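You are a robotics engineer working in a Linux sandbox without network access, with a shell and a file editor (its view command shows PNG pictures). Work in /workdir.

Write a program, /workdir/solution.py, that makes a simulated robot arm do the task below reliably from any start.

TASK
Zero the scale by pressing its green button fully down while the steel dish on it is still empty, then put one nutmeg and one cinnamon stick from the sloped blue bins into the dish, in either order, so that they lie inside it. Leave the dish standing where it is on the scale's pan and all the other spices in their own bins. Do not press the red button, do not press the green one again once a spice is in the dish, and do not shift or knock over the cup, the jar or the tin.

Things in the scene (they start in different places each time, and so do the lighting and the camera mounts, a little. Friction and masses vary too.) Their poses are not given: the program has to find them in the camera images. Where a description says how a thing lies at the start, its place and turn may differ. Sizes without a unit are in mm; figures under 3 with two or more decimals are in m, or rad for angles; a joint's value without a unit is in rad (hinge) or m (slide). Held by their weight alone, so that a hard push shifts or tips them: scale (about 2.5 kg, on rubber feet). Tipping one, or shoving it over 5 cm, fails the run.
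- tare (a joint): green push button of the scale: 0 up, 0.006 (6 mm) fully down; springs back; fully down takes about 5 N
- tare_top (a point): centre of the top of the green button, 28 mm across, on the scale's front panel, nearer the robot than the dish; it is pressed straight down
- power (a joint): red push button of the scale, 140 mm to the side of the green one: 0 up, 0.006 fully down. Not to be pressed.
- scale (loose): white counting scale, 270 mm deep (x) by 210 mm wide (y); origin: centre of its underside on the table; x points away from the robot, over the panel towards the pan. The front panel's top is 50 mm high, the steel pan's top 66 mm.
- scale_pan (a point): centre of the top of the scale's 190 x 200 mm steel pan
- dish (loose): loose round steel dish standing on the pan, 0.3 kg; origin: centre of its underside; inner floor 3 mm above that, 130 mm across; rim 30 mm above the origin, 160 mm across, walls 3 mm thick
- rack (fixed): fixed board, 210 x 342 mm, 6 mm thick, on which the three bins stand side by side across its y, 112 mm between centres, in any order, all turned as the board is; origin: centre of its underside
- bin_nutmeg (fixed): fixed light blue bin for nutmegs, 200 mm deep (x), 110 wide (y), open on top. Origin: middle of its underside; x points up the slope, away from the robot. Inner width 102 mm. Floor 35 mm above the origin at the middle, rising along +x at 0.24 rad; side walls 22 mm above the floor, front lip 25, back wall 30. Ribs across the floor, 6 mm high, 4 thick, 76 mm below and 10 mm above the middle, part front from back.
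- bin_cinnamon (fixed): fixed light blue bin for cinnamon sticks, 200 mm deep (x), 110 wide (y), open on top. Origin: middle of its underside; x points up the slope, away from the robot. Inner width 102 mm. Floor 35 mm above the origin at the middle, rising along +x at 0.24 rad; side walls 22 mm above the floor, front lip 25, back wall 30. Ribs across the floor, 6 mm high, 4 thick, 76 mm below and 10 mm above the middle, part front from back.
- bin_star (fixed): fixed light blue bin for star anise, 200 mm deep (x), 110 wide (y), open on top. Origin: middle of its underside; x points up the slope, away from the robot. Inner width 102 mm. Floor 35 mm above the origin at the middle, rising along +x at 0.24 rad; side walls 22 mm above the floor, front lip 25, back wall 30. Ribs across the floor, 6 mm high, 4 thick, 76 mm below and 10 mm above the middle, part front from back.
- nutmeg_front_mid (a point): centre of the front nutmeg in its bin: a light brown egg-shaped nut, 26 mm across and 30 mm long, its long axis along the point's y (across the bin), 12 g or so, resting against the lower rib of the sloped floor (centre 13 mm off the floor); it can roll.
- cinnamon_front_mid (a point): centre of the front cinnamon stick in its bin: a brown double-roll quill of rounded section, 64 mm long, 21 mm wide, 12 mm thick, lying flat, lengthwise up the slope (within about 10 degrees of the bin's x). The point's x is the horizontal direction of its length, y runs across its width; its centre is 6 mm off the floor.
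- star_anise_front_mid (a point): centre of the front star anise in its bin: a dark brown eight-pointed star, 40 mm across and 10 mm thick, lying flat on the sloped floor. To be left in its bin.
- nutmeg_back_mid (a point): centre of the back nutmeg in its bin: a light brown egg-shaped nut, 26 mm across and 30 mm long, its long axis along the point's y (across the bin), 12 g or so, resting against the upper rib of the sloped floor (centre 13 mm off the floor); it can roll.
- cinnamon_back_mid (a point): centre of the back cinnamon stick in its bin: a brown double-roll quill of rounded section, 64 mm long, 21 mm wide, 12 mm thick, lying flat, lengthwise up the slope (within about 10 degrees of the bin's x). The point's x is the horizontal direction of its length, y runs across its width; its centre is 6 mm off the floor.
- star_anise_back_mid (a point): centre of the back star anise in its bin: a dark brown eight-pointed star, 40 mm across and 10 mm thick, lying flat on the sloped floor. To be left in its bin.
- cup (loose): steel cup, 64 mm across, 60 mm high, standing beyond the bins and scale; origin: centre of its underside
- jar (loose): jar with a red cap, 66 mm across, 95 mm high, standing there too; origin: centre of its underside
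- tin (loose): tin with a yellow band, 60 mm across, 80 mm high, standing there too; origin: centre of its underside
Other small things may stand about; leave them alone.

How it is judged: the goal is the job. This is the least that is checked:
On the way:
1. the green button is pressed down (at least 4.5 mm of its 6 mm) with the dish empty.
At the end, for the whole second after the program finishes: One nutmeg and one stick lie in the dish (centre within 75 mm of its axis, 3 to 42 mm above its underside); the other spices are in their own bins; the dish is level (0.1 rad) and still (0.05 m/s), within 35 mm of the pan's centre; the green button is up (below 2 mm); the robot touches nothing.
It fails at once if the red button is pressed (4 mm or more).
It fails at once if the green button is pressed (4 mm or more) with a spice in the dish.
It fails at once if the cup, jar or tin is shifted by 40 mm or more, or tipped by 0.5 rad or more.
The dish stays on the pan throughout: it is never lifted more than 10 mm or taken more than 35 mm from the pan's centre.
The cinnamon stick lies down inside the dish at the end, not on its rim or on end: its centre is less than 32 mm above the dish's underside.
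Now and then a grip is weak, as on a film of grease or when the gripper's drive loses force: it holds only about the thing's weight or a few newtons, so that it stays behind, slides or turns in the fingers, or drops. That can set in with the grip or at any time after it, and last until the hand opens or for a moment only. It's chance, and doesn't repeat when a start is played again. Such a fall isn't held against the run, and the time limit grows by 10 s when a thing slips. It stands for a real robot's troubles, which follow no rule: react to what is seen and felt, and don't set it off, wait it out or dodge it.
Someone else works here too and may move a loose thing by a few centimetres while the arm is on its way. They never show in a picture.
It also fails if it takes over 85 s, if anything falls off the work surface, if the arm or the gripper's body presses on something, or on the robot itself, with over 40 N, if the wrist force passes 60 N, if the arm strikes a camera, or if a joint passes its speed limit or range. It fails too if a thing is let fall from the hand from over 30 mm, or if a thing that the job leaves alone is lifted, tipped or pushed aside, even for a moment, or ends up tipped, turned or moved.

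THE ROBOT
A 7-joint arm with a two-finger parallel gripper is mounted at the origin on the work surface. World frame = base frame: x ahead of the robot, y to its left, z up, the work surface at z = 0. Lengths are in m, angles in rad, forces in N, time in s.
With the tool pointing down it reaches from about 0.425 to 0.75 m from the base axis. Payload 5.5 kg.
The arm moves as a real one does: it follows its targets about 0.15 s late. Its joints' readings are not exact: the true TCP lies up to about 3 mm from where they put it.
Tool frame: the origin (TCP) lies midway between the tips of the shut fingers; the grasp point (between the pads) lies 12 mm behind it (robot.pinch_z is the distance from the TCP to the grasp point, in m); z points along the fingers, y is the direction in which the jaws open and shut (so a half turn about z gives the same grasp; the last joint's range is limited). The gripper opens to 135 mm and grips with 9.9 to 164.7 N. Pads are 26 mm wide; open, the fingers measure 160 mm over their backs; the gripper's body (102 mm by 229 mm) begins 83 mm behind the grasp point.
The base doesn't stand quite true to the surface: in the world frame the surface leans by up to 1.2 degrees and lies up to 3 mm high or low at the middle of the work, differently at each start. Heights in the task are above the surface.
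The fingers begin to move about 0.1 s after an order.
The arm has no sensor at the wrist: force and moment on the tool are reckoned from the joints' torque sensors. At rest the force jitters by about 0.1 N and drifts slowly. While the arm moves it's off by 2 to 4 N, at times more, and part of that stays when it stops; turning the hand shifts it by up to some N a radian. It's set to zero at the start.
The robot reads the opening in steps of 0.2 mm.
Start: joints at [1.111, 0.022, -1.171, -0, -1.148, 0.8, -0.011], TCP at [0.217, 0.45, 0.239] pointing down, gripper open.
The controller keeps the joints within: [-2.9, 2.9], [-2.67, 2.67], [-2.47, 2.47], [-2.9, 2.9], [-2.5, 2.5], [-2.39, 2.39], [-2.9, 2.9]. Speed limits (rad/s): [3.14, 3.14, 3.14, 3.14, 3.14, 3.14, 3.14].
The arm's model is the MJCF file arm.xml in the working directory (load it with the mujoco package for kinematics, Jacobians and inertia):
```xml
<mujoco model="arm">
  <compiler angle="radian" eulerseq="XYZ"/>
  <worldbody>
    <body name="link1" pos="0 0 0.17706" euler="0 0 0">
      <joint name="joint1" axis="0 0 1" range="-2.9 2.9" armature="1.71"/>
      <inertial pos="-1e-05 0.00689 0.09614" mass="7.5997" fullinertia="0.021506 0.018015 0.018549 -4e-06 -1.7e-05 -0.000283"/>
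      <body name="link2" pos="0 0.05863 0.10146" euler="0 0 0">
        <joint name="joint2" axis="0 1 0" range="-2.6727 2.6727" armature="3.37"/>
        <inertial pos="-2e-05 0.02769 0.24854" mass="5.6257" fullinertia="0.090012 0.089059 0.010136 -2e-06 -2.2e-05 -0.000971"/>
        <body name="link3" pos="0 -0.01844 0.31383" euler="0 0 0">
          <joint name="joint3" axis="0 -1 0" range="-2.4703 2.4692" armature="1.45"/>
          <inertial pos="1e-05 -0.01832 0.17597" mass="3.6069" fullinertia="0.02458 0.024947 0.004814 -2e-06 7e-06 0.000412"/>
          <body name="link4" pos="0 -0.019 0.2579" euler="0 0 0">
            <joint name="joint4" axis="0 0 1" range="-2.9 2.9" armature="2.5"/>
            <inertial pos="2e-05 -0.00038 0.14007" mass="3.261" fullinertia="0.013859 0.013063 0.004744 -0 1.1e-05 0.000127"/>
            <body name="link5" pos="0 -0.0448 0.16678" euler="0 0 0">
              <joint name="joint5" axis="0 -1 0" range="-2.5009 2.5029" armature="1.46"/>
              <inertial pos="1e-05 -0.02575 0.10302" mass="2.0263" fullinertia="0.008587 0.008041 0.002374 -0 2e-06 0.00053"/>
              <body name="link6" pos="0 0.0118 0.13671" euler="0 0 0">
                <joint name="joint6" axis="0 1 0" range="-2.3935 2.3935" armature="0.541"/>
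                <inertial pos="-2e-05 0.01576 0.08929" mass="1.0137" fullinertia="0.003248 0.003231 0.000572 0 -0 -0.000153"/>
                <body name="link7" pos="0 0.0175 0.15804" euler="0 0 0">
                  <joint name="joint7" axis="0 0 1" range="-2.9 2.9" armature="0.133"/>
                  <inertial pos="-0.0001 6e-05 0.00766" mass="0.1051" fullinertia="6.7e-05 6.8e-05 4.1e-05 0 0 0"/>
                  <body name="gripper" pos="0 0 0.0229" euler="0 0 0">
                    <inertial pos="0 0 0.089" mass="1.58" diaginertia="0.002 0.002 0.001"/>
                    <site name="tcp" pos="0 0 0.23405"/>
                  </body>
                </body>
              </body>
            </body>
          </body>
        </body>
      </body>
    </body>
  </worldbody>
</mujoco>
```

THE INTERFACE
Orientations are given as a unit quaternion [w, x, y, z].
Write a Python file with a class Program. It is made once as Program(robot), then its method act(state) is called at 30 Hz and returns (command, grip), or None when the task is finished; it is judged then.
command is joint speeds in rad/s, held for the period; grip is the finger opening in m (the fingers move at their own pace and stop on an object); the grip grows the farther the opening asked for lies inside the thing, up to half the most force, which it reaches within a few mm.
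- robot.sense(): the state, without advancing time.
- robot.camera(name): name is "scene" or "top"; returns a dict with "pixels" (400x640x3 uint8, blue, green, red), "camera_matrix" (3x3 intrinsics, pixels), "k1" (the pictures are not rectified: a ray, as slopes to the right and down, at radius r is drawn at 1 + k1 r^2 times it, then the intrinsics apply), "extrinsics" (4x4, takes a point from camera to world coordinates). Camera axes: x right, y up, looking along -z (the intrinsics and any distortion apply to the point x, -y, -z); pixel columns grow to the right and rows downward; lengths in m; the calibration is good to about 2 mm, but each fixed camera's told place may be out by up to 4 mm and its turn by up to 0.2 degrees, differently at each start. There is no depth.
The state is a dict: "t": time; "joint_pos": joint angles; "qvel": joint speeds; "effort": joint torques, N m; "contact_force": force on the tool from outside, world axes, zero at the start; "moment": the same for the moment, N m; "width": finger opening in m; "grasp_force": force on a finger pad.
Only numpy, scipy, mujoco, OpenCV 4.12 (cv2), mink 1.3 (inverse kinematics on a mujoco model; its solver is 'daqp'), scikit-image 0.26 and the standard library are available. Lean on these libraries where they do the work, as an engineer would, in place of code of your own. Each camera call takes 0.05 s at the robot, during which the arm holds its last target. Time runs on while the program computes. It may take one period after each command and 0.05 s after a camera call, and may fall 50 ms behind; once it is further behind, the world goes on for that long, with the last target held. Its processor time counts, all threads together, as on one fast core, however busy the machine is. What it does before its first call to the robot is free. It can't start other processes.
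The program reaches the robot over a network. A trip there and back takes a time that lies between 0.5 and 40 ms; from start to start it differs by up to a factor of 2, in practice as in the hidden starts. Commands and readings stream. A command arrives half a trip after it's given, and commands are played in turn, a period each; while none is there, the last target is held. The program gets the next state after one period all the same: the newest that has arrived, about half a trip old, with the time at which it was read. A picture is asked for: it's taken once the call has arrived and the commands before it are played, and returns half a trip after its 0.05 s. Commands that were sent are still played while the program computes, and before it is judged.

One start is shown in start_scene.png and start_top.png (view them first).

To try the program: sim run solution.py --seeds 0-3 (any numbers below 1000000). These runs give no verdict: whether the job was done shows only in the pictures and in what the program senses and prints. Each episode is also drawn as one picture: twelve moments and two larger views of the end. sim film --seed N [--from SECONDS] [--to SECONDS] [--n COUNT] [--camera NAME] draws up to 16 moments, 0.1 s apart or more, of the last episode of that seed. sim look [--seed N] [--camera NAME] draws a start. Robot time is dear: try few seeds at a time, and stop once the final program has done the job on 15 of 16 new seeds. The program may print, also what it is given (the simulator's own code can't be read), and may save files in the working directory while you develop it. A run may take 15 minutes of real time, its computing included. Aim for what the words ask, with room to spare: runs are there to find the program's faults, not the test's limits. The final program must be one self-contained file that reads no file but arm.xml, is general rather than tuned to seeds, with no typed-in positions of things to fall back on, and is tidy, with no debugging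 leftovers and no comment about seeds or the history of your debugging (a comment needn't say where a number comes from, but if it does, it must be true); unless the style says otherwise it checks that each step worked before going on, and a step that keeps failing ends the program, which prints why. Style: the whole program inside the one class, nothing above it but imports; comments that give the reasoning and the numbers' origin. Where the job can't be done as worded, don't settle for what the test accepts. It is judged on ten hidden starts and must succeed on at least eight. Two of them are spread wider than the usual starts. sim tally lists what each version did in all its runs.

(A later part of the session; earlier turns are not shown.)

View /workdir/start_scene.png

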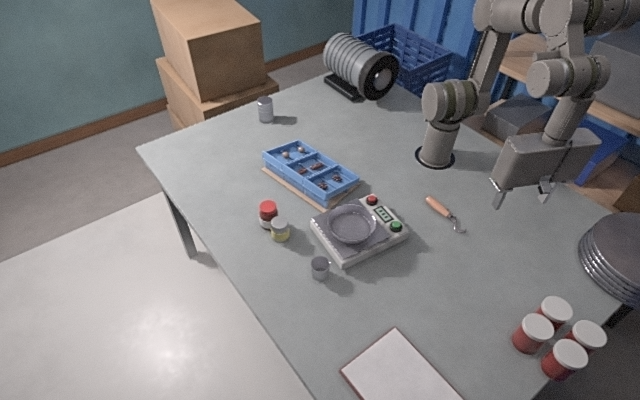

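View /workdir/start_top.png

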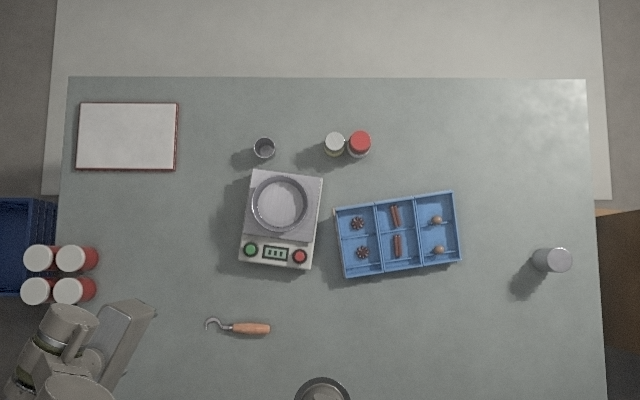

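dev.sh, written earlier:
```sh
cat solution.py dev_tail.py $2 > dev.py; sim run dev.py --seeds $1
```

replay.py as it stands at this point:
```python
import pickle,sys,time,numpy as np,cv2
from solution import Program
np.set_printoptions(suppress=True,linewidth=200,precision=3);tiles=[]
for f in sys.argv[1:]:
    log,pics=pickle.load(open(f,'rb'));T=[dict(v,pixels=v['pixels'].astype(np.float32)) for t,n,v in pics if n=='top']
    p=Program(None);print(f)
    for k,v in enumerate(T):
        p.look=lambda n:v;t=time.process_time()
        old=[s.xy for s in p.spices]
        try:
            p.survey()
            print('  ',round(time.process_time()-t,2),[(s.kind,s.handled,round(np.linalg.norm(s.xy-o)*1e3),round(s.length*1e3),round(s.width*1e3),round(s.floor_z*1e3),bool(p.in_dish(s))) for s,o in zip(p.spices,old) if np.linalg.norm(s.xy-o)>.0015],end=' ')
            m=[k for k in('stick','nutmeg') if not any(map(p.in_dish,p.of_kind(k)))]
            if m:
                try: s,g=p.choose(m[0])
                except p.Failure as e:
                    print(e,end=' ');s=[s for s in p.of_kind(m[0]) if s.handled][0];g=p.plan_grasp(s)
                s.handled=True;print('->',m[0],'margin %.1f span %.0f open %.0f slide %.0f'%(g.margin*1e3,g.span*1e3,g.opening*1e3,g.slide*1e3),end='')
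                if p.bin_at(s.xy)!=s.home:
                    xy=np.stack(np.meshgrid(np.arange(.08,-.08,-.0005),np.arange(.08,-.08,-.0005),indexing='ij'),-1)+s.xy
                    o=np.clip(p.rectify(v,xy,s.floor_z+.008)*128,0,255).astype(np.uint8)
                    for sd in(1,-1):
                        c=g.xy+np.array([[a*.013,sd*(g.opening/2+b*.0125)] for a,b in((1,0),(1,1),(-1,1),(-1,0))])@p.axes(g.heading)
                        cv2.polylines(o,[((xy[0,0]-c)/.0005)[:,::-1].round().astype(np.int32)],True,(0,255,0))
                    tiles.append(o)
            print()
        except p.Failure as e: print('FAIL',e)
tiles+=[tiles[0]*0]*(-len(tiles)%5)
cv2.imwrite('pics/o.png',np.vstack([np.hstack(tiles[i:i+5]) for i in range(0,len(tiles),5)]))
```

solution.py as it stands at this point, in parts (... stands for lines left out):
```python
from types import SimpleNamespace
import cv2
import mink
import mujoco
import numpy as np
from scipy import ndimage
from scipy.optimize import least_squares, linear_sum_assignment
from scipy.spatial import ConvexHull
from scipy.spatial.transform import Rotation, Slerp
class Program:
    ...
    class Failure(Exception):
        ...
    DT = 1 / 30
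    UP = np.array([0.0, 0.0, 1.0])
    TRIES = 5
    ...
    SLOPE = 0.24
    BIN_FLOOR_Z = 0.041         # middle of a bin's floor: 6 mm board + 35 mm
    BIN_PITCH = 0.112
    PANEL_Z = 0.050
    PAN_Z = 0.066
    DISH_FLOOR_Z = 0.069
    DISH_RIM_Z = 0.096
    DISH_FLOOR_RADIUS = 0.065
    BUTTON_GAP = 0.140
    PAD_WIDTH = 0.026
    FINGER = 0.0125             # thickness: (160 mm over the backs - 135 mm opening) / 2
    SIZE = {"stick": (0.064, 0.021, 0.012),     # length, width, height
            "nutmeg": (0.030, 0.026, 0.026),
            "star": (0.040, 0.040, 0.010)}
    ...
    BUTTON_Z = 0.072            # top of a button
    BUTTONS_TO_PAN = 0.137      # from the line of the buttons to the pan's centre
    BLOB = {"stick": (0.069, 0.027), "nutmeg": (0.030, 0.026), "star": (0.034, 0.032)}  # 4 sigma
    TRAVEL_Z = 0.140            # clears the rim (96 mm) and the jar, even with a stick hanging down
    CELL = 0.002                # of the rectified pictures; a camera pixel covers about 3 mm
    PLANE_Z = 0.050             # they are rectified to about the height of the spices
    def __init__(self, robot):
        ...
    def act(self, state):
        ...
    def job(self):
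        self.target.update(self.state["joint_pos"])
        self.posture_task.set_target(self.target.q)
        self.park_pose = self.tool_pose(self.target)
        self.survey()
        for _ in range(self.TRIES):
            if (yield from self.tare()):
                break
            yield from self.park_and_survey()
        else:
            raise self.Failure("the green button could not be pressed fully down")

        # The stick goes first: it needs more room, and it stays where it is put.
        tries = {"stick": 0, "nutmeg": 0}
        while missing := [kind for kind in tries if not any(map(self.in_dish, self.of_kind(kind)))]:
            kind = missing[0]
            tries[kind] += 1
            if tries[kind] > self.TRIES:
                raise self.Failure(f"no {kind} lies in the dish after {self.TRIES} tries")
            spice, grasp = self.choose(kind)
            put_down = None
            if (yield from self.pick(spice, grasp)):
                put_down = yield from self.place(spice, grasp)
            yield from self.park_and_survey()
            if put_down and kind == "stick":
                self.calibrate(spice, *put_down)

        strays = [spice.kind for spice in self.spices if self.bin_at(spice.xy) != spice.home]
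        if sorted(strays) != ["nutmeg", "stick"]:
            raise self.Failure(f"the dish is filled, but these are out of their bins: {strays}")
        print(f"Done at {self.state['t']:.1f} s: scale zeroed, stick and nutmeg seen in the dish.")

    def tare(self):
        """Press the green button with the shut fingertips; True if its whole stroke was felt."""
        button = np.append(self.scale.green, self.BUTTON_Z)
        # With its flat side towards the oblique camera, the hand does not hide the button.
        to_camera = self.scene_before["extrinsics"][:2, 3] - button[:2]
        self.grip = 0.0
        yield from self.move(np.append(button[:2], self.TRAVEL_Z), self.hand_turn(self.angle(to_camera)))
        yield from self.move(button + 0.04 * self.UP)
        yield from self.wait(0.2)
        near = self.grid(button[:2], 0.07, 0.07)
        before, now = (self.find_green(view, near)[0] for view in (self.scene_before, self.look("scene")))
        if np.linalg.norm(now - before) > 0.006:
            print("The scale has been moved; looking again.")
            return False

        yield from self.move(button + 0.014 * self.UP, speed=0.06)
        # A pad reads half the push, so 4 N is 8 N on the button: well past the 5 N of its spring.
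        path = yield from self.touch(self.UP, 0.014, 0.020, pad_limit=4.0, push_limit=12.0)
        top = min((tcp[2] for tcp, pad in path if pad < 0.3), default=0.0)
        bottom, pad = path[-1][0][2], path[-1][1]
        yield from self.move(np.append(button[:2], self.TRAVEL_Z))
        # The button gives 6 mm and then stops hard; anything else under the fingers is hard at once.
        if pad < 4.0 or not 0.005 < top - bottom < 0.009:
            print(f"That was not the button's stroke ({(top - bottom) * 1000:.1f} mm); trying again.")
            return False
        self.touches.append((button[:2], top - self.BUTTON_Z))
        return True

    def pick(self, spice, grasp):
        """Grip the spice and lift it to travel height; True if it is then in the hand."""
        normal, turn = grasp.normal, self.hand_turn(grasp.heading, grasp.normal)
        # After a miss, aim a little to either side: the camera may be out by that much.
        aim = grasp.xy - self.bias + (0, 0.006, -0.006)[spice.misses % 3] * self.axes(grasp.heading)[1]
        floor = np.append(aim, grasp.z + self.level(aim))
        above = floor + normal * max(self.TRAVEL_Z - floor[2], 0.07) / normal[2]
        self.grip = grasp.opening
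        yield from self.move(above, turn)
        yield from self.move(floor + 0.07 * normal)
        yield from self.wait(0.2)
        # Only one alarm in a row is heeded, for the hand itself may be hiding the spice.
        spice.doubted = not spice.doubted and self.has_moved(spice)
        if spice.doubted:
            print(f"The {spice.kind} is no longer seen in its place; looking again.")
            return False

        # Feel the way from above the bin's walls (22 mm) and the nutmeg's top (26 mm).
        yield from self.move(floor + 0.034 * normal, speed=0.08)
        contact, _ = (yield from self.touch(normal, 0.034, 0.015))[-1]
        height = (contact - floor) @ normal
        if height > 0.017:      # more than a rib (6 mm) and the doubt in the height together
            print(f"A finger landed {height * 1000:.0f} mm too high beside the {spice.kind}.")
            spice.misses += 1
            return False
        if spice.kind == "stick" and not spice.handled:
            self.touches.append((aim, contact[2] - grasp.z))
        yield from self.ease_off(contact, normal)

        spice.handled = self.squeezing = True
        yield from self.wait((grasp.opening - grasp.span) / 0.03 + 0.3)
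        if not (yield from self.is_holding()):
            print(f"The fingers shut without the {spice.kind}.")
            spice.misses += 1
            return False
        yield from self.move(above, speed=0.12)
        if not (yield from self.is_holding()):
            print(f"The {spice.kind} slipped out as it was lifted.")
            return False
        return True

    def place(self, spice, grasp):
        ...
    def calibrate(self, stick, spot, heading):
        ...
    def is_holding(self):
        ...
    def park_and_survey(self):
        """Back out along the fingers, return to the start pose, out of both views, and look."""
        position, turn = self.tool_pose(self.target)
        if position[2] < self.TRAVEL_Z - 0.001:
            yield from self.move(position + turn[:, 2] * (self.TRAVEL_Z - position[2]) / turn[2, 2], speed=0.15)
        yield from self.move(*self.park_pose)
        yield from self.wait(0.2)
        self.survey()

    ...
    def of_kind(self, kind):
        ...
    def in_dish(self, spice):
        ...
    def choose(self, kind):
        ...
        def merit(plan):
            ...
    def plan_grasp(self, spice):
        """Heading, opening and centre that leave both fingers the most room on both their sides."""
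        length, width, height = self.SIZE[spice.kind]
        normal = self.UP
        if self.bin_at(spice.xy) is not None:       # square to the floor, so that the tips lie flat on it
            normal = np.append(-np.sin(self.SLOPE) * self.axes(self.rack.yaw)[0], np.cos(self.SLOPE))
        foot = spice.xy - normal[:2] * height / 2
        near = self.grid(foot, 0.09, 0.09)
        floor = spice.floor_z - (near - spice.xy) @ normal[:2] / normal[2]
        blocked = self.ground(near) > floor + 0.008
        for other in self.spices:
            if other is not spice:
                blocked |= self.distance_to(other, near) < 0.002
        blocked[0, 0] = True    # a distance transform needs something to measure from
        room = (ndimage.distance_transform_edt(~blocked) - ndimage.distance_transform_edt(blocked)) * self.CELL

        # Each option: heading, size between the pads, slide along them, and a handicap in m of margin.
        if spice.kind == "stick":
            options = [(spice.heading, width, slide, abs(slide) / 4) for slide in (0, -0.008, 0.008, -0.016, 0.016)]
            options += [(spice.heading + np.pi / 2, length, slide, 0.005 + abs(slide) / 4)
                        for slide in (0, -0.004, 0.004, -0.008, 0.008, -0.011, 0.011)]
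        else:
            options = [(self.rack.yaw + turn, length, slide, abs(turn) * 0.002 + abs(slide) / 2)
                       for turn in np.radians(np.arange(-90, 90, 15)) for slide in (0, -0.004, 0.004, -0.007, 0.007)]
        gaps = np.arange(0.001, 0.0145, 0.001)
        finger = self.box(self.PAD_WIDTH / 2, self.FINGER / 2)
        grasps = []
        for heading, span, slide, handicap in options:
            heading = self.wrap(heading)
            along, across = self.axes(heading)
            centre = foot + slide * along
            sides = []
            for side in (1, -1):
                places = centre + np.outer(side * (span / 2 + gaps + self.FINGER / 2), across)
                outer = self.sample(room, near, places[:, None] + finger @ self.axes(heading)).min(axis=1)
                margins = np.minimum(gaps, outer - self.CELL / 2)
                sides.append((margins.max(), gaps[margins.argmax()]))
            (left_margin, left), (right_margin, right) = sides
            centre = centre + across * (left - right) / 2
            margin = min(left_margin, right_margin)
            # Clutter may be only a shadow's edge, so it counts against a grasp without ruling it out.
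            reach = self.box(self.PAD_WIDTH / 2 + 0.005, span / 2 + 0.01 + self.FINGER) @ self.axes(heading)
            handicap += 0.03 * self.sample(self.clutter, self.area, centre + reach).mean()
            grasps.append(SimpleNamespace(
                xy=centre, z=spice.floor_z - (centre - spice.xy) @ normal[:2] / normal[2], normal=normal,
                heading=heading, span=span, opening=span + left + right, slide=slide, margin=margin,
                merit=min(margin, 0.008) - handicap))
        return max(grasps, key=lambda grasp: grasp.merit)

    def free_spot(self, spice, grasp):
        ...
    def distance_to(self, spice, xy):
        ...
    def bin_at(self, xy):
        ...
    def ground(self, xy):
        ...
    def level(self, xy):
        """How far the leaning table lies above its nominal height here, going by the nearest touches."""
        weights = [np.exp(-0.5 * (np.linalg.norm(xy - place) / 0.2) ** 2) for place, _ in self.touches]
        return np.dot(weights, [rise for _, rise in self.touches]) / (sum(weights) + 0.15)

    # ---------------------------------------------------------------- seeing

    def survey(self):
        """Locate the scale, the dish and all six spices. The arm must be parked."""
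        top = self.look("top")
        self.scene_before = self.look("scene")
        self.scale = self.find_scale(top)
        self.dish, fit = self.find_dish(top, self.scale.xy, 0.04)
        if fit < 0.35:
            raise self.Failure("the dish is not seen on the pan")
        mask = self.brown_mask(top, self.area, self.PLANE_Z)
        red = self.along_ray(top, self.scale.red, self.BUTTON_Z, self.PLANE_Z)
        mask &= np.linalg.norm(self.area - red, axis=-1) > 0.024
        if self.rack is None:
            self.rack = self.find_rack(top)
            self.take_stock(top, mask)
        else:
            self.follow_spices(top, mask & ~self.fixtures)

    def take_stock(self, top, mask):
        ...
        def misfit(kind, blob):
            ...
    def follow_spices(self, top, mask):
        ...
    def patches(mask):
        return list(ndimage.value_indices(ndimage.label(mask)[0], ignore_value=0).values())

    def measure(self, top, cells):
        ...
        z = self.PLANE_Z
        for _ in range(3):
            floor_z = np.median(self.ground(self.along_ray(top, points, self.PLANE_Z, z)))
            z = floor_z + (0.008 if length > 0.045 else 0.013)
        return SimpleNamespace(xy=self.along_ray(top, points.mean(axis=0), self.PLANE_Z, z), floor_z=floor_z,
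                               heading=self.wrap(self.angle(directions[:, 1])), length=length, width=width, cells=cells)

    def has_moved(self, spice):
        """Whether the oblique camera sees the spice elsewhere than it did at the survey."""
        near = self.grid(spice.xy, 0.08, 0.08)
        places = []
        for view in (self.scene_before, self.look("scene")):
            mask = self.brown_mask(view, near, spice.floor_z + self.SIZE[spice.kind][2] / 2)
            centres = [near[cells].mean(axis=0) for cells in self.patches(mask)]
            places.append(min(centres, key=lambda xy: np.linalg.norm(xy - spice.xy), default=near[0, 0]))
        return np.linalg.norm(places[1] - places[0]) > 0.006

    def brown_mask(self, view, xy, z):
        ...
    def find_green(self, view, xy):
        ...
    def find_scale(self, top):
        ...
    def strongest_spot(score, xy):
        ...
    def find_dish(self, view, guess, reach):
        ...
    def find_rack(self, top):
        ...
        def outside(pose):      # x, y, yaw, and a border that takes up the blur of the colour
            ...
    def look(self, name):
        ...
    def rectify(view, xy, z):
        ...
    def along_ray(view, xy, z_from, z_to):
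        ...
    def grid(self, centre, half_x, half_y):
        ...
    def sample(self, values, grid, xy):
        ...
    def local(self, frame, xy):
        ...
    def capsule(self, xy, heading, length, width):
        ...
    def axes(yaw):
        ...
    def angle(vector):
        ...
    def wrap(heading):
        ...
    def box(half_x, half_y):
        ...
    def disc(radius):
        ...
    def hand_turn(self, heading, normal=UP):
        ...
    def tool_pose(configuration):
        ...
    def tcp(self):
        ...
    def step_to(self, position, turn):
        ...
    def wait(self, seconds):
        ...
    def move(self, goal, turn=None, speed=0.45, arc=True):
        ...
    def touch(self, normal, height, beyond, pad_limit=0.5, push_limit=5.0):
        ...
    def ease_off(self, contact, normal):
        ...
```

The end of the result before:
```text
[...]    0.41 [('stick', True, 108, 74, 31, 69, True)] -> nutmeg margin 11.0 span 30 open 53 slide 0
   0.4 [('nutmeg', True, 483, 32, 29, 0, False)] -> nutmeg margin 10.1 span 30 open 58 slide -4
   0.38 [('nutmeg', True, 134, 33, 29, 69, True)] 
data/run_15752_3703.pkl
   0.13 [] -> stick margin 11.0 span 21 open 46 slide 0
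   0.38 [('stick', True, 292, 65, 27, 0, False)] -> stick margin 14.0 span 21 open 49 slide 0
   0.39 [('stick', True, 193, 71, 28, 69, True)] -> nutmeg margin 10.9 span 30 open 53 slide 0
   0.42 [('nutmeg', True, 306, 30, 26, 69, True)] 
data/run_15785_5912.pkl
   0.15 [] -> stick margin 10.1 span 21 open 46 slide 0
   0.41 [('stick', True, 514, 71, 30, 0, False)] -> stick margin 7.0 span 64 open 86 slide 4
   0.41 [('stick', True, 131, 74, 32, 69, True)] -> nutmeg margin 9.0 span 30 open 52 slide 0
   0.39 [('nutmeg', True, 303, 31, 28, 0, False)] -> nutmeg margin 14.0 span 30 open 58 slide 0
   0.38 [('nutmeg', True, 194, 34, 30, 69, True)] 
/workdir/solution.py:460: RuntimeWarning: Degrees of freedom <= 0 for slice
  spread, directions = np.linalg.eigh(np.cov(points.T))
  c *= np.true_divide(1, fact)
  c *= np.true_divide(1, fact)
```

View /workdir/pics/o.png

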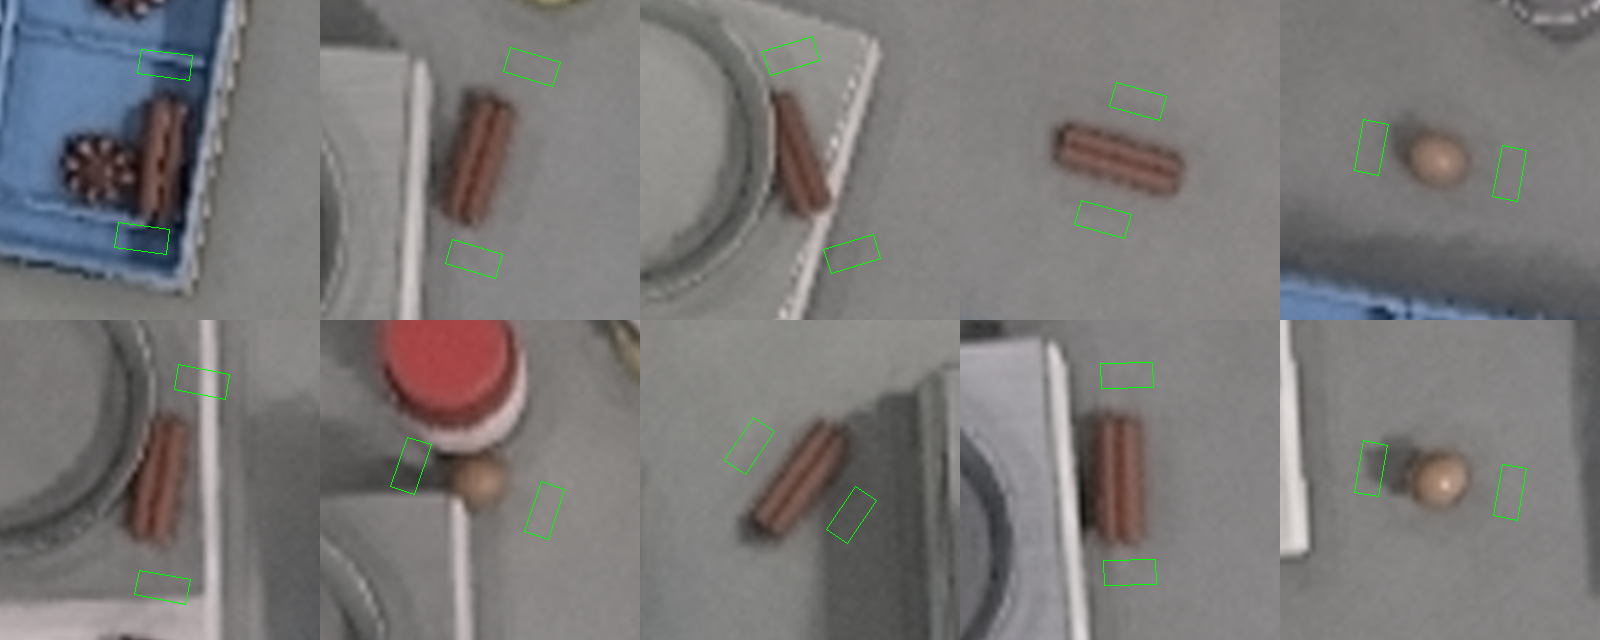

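```bash
cd /workdir; python - <<'E'
s=open('solution.py').read()
def rep(a,b):
    global s
    assert s.count(a)==1,a
    s=s.replace(a,b)
rep('''        blocked = self.ground(near) > floor + 0.008
''','''        relief = self.ground(near) - floor
        blocked = relief > 0.008
''')
rep('''                margins = np.minimum(gaps, outer - self.CELL / 2)
''','''                # The finger must also be free on its way in, or it would pinch a wall or the dish's rim.
                margins = np.where(np.minimum.accumulate(outer) > -0.001, np.minimum(gaps, outer - self.CELL / 2), -1)
''')
rep('''            reach = self.box(self.PAD_WIDTH / 2 + 0.005, span / 2 + 0.01 + self.FINGER) @ self.axes(heading)
            handicap += 0.03 * self.sample(self.clutter, self.area, centre + reach).mean()
''','''            opening = span + left + right
            reach = centre + self.box(self.PAD_WIDTH / 2 + 0.008, opening / 2 + self.FINGER + 0.008) @ self.axes(heading)
            clutter = self.sample(self.clutter, self.area, reach).mean()
            # The descent is by feel from 12 mm above all that a stray finger could land on: a bin's
            # wall (22 mm) at the least, and the jar (95 mm) where there is clutter.
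            tallest = max(0.022, self.sample(relief, near, reach).max(), 0.095 * (clutter > 0) - spice.floor_z)
''')
rep('''span=span, opening=span + left + right, slide=slide, margin=margin,
                merit=min(margin, 0.008) - handicap))''','''span=span, opening=opening, slide=slide, margin=margin, clear=tallest + 0.012,
                merit=min(margin, 0.008) - handicap - 0.03 * clutter))''')
rep("0.005 + abs(slide) / 4)","0.005 + slide ** 2 / 0.025)")
rep("abs(turn) * 0.002 + abs(slide) / 2)","abs(turn) * 0.002 + abs(slide) * 0.7)")
rep('''        yield from self.move(floor + 0.07 * normal)
''','''        yield from self.move(floor + max(0.07, grasp.clear) * normal)
''')
rep('''        spice.doubted = not spice.doubted and self.has_moved(spice)''','''        spice.doubted = not spice.doubted and self.shift_seen(spice) > 0.006''')
rep('''    def has_moved(self, spice):
        """Whether the oblique camera sees the spice elsewhere than it did at the survey."""''','''    def shift_seen(self, spice):
        """How far the oblique camera sees the spice from where it saw it at the survey."""''')
rep("return np.linalg.norm(places[1] - places[0]) > 0.006","return np.linalg.norm(places[1] - places[0])")
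rep('''        # Feel the way from above the bin's walls (22 mm) and the nutmeg's top (26 mm).
        yield from self.move(floor + 0.034 * normal, speed=0.08)
        contact, _ = (yield from self.touch(normal, 0.034, 0.015))[-1]
''','''        yield from self.move(floor + grasp.clear * normal, speed=0.08)
        contact, _ = (yield from self.touch(normal, grasp.clear, 0.015))[-1]
''')
rep('''            spice.misses += 1
            return False
        yield from self.move(above, speed=0.12)
''','''            spice.misses += 1
            return False
        if self.state["grasp_force"] < 5 or self.state["width"] > grasp.span + 0.006:
            print(f"The grip on the {spice.kind} is weak or askew; letting go to take it afresh.")
            self.squeezing, self.grip = False, grasp.opening
            yield from self.wait(0.4)
            return False
        yield from self.move(above, speed=0.12)
''')
rep('''        return list(ndimage.value_indices(ndimage.label(mask)[0], ignore_value=0).values())''',
'''        found = ndimage.value_indices(ndimage.label(mask)[0], ignore_value=0).values()
        return [cells for cells in found if len(cells[0]) > 20]     # a nutmeg covers about 150 cells''')
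rep('''        self.survey()
        for _ in range(self.TRIES):''','''        yield from self.survey()
        for _ in range(self.TRIES):''')
rep('''        yield from self.wait(0.2)
        self.survey()
''','''        yield from self.wait(0.2)
        yield from self.survey()
''')
rep('''    def survey(self):
        """Locate the scale, the dish and all six spices. The arm must be parked."""
''','''    def survey(self):
        """Look until all is found, three times at most: a dropped nutmeg may still be rolling."""
        for _ in range(2):
            try:
                return self.locate_all()
            except self.Failure:
                yield from self.wait(0.7)
        return self.locate_all()

    def locate_all(self):
        """Locate the scale, the dish and all six spices. The arm must be parked."""
''')
rep("        if self.rack is None:","        if not self.spices:")
open('solution.py','w').write(s)
s=open('dev_tail.py').read()
s=s.replace("def survey(self):\n        Base.survey(self);","def locate_all(self):\n        Base.locate_all(self);")
s+='''    def shift_seen(self,s):
        d=Base.shift_seen(self,s);self.say('shift',d);return d
    def find_green(self,v,xy):
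        r=Base.find_green(self,v,xy)
        if xy is not self.area: self.say('   green',r[0])
        return r
'''
open('dev_tail.py','w').write(s)
E
sed -i 's/p.survey()/p.locate_all()/g; s/p.has_moved/p.shift_seen/' replay.py off.py
sed -i "s/'margin %.1f span/'clear %.0f margin %.1f span/; s/%(g.margin/%(g.clear*1e3,g.margin/" replay.py
python replay.py data/run_15[3-9]* | grep -o -e '->.*' -e 'FAIL.*' -e 'the .*' | sort | uniq -c | awk '{printf "%s; ", $0} NR%2==0{print ""}'
cat > fault_tail.py <<'E'

Dev=Program
class Program(Dev):
    n=0
    def look(self,n):
        v=Dev.look(self,n)
        if n=='top':
            v['extrinsics']=v['extrinsics'].copy();v['extrinsics'][1,3]+=OFF
        return v
    def fake(self,d):
        e=self.scene_before['extrinsics'].copy();e[:2,3]+=d;self.scene_before=dict(self.scene_before,extrinsics=e)
    def tare(self):
        self.n+=1
        if FAKE and self.n==1:
            d=np.array([.02,-.02]);self.scale.green=self.scale.green+d;self.fake(d)
        if FAKE and self.n==2:
            self.scale.green=self.scale.green+[0,-.035]
        return (yield from Dev.tare(self))
    m=0
    def choose(self,k):
        self.m+=1
        if FAKE and self.m==1:
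            d=np.array([0,.02]);self.fake(d)
            for s in self.spices:s.xy=s.xy+d
        return Dev.choose(self,k)
E
(echo "OFF=0;FAKE=True"; cat fault_tail.py) > f1.py; (echo "OFF=0.013;FAKE=False"; cat fault_tail.py) > f2.py
bash dev.sh 19-19 f1.py | grep -v eased;  bash dev.sh 20-21 f2.py | grep -v eased
```

```text
      1 -> nutmeg clear 107 margin 5.8 span 30 open 58 slide 0;       2 -> nutmeg clear 34 margin 10.0 span 30 open 53 slide 0; 
      1 -> nutmeg clear 34 margin 10.3 span 30 open 53 slide 0;       2 -> nutmeg clear 34 margin 10.9 span 30 open 53 slide 0; 
      1 -> nutmeg clear 34 margin 11.0 span 30 open 53 slide 0;       2 -> nutmeg clear 34 margin 14.0 span 30 open 58 slide 0; 
      1 -> nutmeg clear 34 margin 7.0 span 30 open 51 slide 0;       1 -> nutmeg clear 34 margin 7.5 span 30 open 52 slide 0; 
      1 -> nutmeg clear 34 margin 7.7 span 30 open 52 slide 0;       1 -> nutmeg clear 34 margin 8.0 span 30 open 52 slide 0; 
      1 -> nutmeg clear 34 margin 8.1 span 30 open 53 slide 0;       3 -> nutmeg clear 34 margin 9.0 span 30 open 52 slide 0; 
      1 -> nutmeg clear 34 margin 9.0 span 30 open 53 slide 0;       1 -> nutmeg clear 34 margin 9.7 span 30 open 53 slide 0; 
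      1 -> stick clear 107 margin 14.0 span 21 open 49 slide 0;       2 -> stick clear 34 margin 10.0 span 21 open 45 slide 0; 
      3 -> stick clear 34 margin 10.1 span 21 open 46 slide 0;       2 -> stick clear 34 margin 10.3 span 21 open 46 slide 0; 
      2 -> stick clear 34 margin 11.0 span 21 open 46 slide 0;       1 -> stick clear 34 margin 11.1 span 21 open 47 slide 0; 
      1 -> stick clear 34 margin 11.3 span 21 open 47 slide 0;       1 -> stick clear 34 margin 11.7 span 21 open 47 slide 0; 
      1 -> stick clear 34 margin 11.9 span 21 open 47 slide 0;       3 -> stick clear 34 margin 12.0 span 21 open 47 slide 0; 
      1 -> stick clear 34 margin 12.8 span 21 open 48 slide 0;       3 -> stick clear 34 margin 13.0 span 21 open 48 slide 0; 
      1 -> stick clear 34 margin 14.0 span 21 open 49 slide 0;       1 -> stick clear 34 margin 3.0 span 64 open 75 slide 4; 
      1 -> stick clear 40 margin 3.9 span 64 open 91 slide 11;       1 -> stick clear 41 margin 6.9 span 64 open 92 slide -8; 
      1 -> stick clear 62 margin 7.0 span 64 open 86 slide 4;       1 -> stick clear 62 margin 7.1 span 64 open 86 slide -8; 
seed 19: ran (56.02 s, 2.05 s of it while the program computed)
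  peaks (forces smoothed over 0.04 s; joint_speed as a share of its limit): {'wrist_N': 18.65, 'joint_speed': 0.53}
  printed:
    data/run_16183_16743.pkl
      0.0 survey dish [644.5, 242.7] green [500.8, 302.4]
      1.9    green [517.9, 282.0]
      1.9    green [497.7, 302.1]
    The scale has been moved; looking again.
      3.6 survey dish [644.5, 242.8] green [500.8, 302.6]
      5.8    green [497.9, 301.9]
      5.8    green [498.1, 302.1]
      9.2 touch [501.3, 267.9, 62.6] vs expected -9.4 stroke 0.4
    That was not the button's stroke (0.4 mm); trying again.
      10.9 survey dish [644.5, 242.8] green [500.8, 302.5]
      13.0    green [498.0, 302.0]
      13.0    green [497.8, 302.0]
      15.9 touch [501.4, 302.9, 66.9] vs expected -5.1 stroke 6.3
      16.4 pick stick [594.0, -136.5] z 33.0 bias [0.0, 0.0] lvl 0.4 margin 5.7 open 41.0 h -0.12
      18.1 shift 19.7
    The stick is no longer seen in its place; looking again.
      18.1 picked False f 0.0 41.0
      20.3 survey dish [644.6, 242.7] green [500.9, 302.5] stick [594.0, -156.5] 32.6 [68.4, 26.2]
      20.3 pick stick [594.0, -156.5] z 32.9 bias [0.0, 0.0] lvl 0.4 margin 11.0 open 46.0 h -0.12
      26.7 touch [596.9, -155.5, 30.9] vs expected -2.6 stroke 0.2
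      29.8 picked True f 31.3 20.3
      35.0 touch [652.6, 263.2, 72.8] vs expected 3.1 stroke -72.8
      38.5 survey dish [644.5, 242.8] green [500.7, 302.6] stick [649.9, 266.8] 69.0 [71.3, 28.5]
      38.5 pick nutmeg [584.8, -35.6] z 26.0 bias [0.8, 3.2] lvl -1.2 margin 10.6 open 53.0 h -0.17
      41.1 shift 1.1
      44.0 touch [586.3, -39.6, 30.6] vs expected 5.7 stroke 0.3
      47.0 picked True f 30.7 27.9
      50.7 touch [636.1, 223.9, 77.7] vs expected 8.2 stroke -77.7
      54.0 survey dish [644.5, 242.9] green [500.7, 302.6] stick [649.8, 266.9] 69.0 [71.2, 28.7] nutmeg [636.4, 223.3] 69.0 [32.7, 29.0]
    Done at 54.0 s: scale zeroed, stick and nutmeg seen in the dish.
seed 19 drawn, picture: /workdir/pics/film_36_19.png
1 run
seed 20: ran (41.15 s, 0.99 s of it while the program computed)
  peaks (forces smoothed over 0.04 s; joint_speed as a share of its limit): {'wrist_N': 23.4, 'joint_speed': 0.68}
  printed:
    data/run_16293_20514.pkl
      0.0 survey dish [528.7, 285.5] green [374.4, 317.2]
      1.8    green [383.0, 310.7]
      1.8    green [383.3, 310.8]
      5.5 touch [374.8, 317.6, 59.8] vs expected -12.2 stroke 6.3
      5.9 pick stick [463.5, -89.9] z 33.1 bias [0.0, 0.0] lvl -2.6 margin 11.9 open 47.0 h 0.01
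      7.6 shift 0.3
      10.9 touch [465.0, -89.2, 33.0] vs expected 2.3 stroke 0.2
      14.0 picked True f 31.3 20.3
      19.4 touch [520.9, 306.2, 66.0] vs expected 1.3 stroke -66.0
      22.7 survey dish [528.7, 285.4] green [374.4, 317.1] stick [518.0, 312.7] 69.0 [69.4, 28.5]
      22.7 pick nutmeg [434.1, -204.8] z 26.1 bias [-0.0, 7.2] lvl -0.3 margin 8.4 open 53.0 h 0.01
      25.7 shift 1.1
      28.6 touch [436.1, -209.9, 32.8] vs expected 7.1 stroke 0.5
      31.5 picked True f 32.8 27.8
      36.0 touch [529.2, 262.4, 72.4] vs expected 7.3 stroke -72.4
      39.1 survey dish [528.6, 285.6] green [374.3, 317.1] stick [518.5, 312.7] 69.0 [69.3, 28.4] nutmeg [525.8, 268.7] 69.0 [32.0, 27.7]
    Done at 39.1 s: scale zeroed, stick and nutmeg seen in the dish.
seed 21: ran (54.63 s, 1.56 s of it while the program computed)
  peaks (forces smoothed over 0.04 s; joint_speed as a share of its limit): {'wrist_N': 49.61, 'joint_speed': 0.76}
  printed:
    data/run_16293_20515.pkl
      0.0 survey dish [662.7, -113.1] green [522.2, -42.1]
      2.2    green [517.3, -59.2]
      2.2    green [517.6, -59.1]
      4.9 touch [522.7, -42.1, 68.9] vs expected -3.1 stroke 6.5
      5.3 pick stick [426.0, 292.3] z 33.3 bias [0.0, 0.0] lvl 2.0 margin 10.1 open 46.0 h -0.11
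      6.9 shift 0.1
      9.5 touch [425.9, 293.8, 45.9] vs expected 10.7 stroke 2.6
    The fingers shut without the stick.
      12.0 picked False f 0.0 3.0
      14.1 survey dish [662.7, -113.2] green [522.2, -42.1] stick [425.8, 292.8] 33.0 [62.6, 24.6]
      14.1 pick stick [425.8, 292.8] z 33.3 bias [0.0, 0.0] lvl 9.7 margin 10.6 open 46.0 h -0.11
      16.5 shift 0.1
      19.0 touch [426.1, 300.5, 56.0] vs expected 13.0 stroke 0.3
    The fingers shut without the stick.
      21.5 picked False f 0.0 3.0
      23.6 survey dish [662.7, -113.1] green [522.2, -42.1] stick [425.8, 292.8] 33.0 [62.6, 24.7]
      23.6 pick stick [425.8, 292.8] z 33.4 bias [0.0, 0.0] lvl 9.7 margin 10.6 open 46.0 h -0.11
      25.9 shift 0.2
      29.5 touch [427.1, 288.6, 43.1] vs expected 0.0 stroke 0.3
    The stick slipped out as it was lifted.
      32.6 picked False f 0.0 0.5
      34.0 survey dish [662.7, -113.1] green [522.1, -42.2] stick [427.7, 306.6] 32.9 [65.5, 25.4]
      34.0 pick stick [427.7, 306.6] z 33.3 bias [0.0, 0.0] lvl 9.8 margin 8.6 open 44.0 h -0.09
      36.3 shift 0.2
      38.7 touch [426.2, 298.3, 56.3] vs expected 13.3 stroke 0.5
    The fingers shut without the stick.
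      41.2 picked False f 0.0 3.0
      43.2 survey dish [662.6, -113.0] green [522.1, -42.1] stick [427.6, 306.5] 32.9 [65.4, 25.5]
      43.2 pick stick [427.6, 306.5] z 33.3 bias [0.0, 0.0] lvl 9.8 margin 9.0 open 44.0 h -0.09
      45.7 shift 0.4
      48.1 touch [426.8, 304.2, 56.0] vs expected 13.0 stroke 0.3
    The fingers shut without the stick.
      50.6 picked False f 0.0 3.0
      52.6 survey dish [662.7, -113.2] green [522.2, -42.2] stick [427.6, 306.6] 32.9 [65.5, 25.3]
    Stopped at 52.6 s: no stick lies in the dish after 5 tries
seed 20 drawn, picture: /workdir/pics/film_38_20.png
seed 21 drawn, picture: /workdir/pics/film_38_21.png
2 run
```

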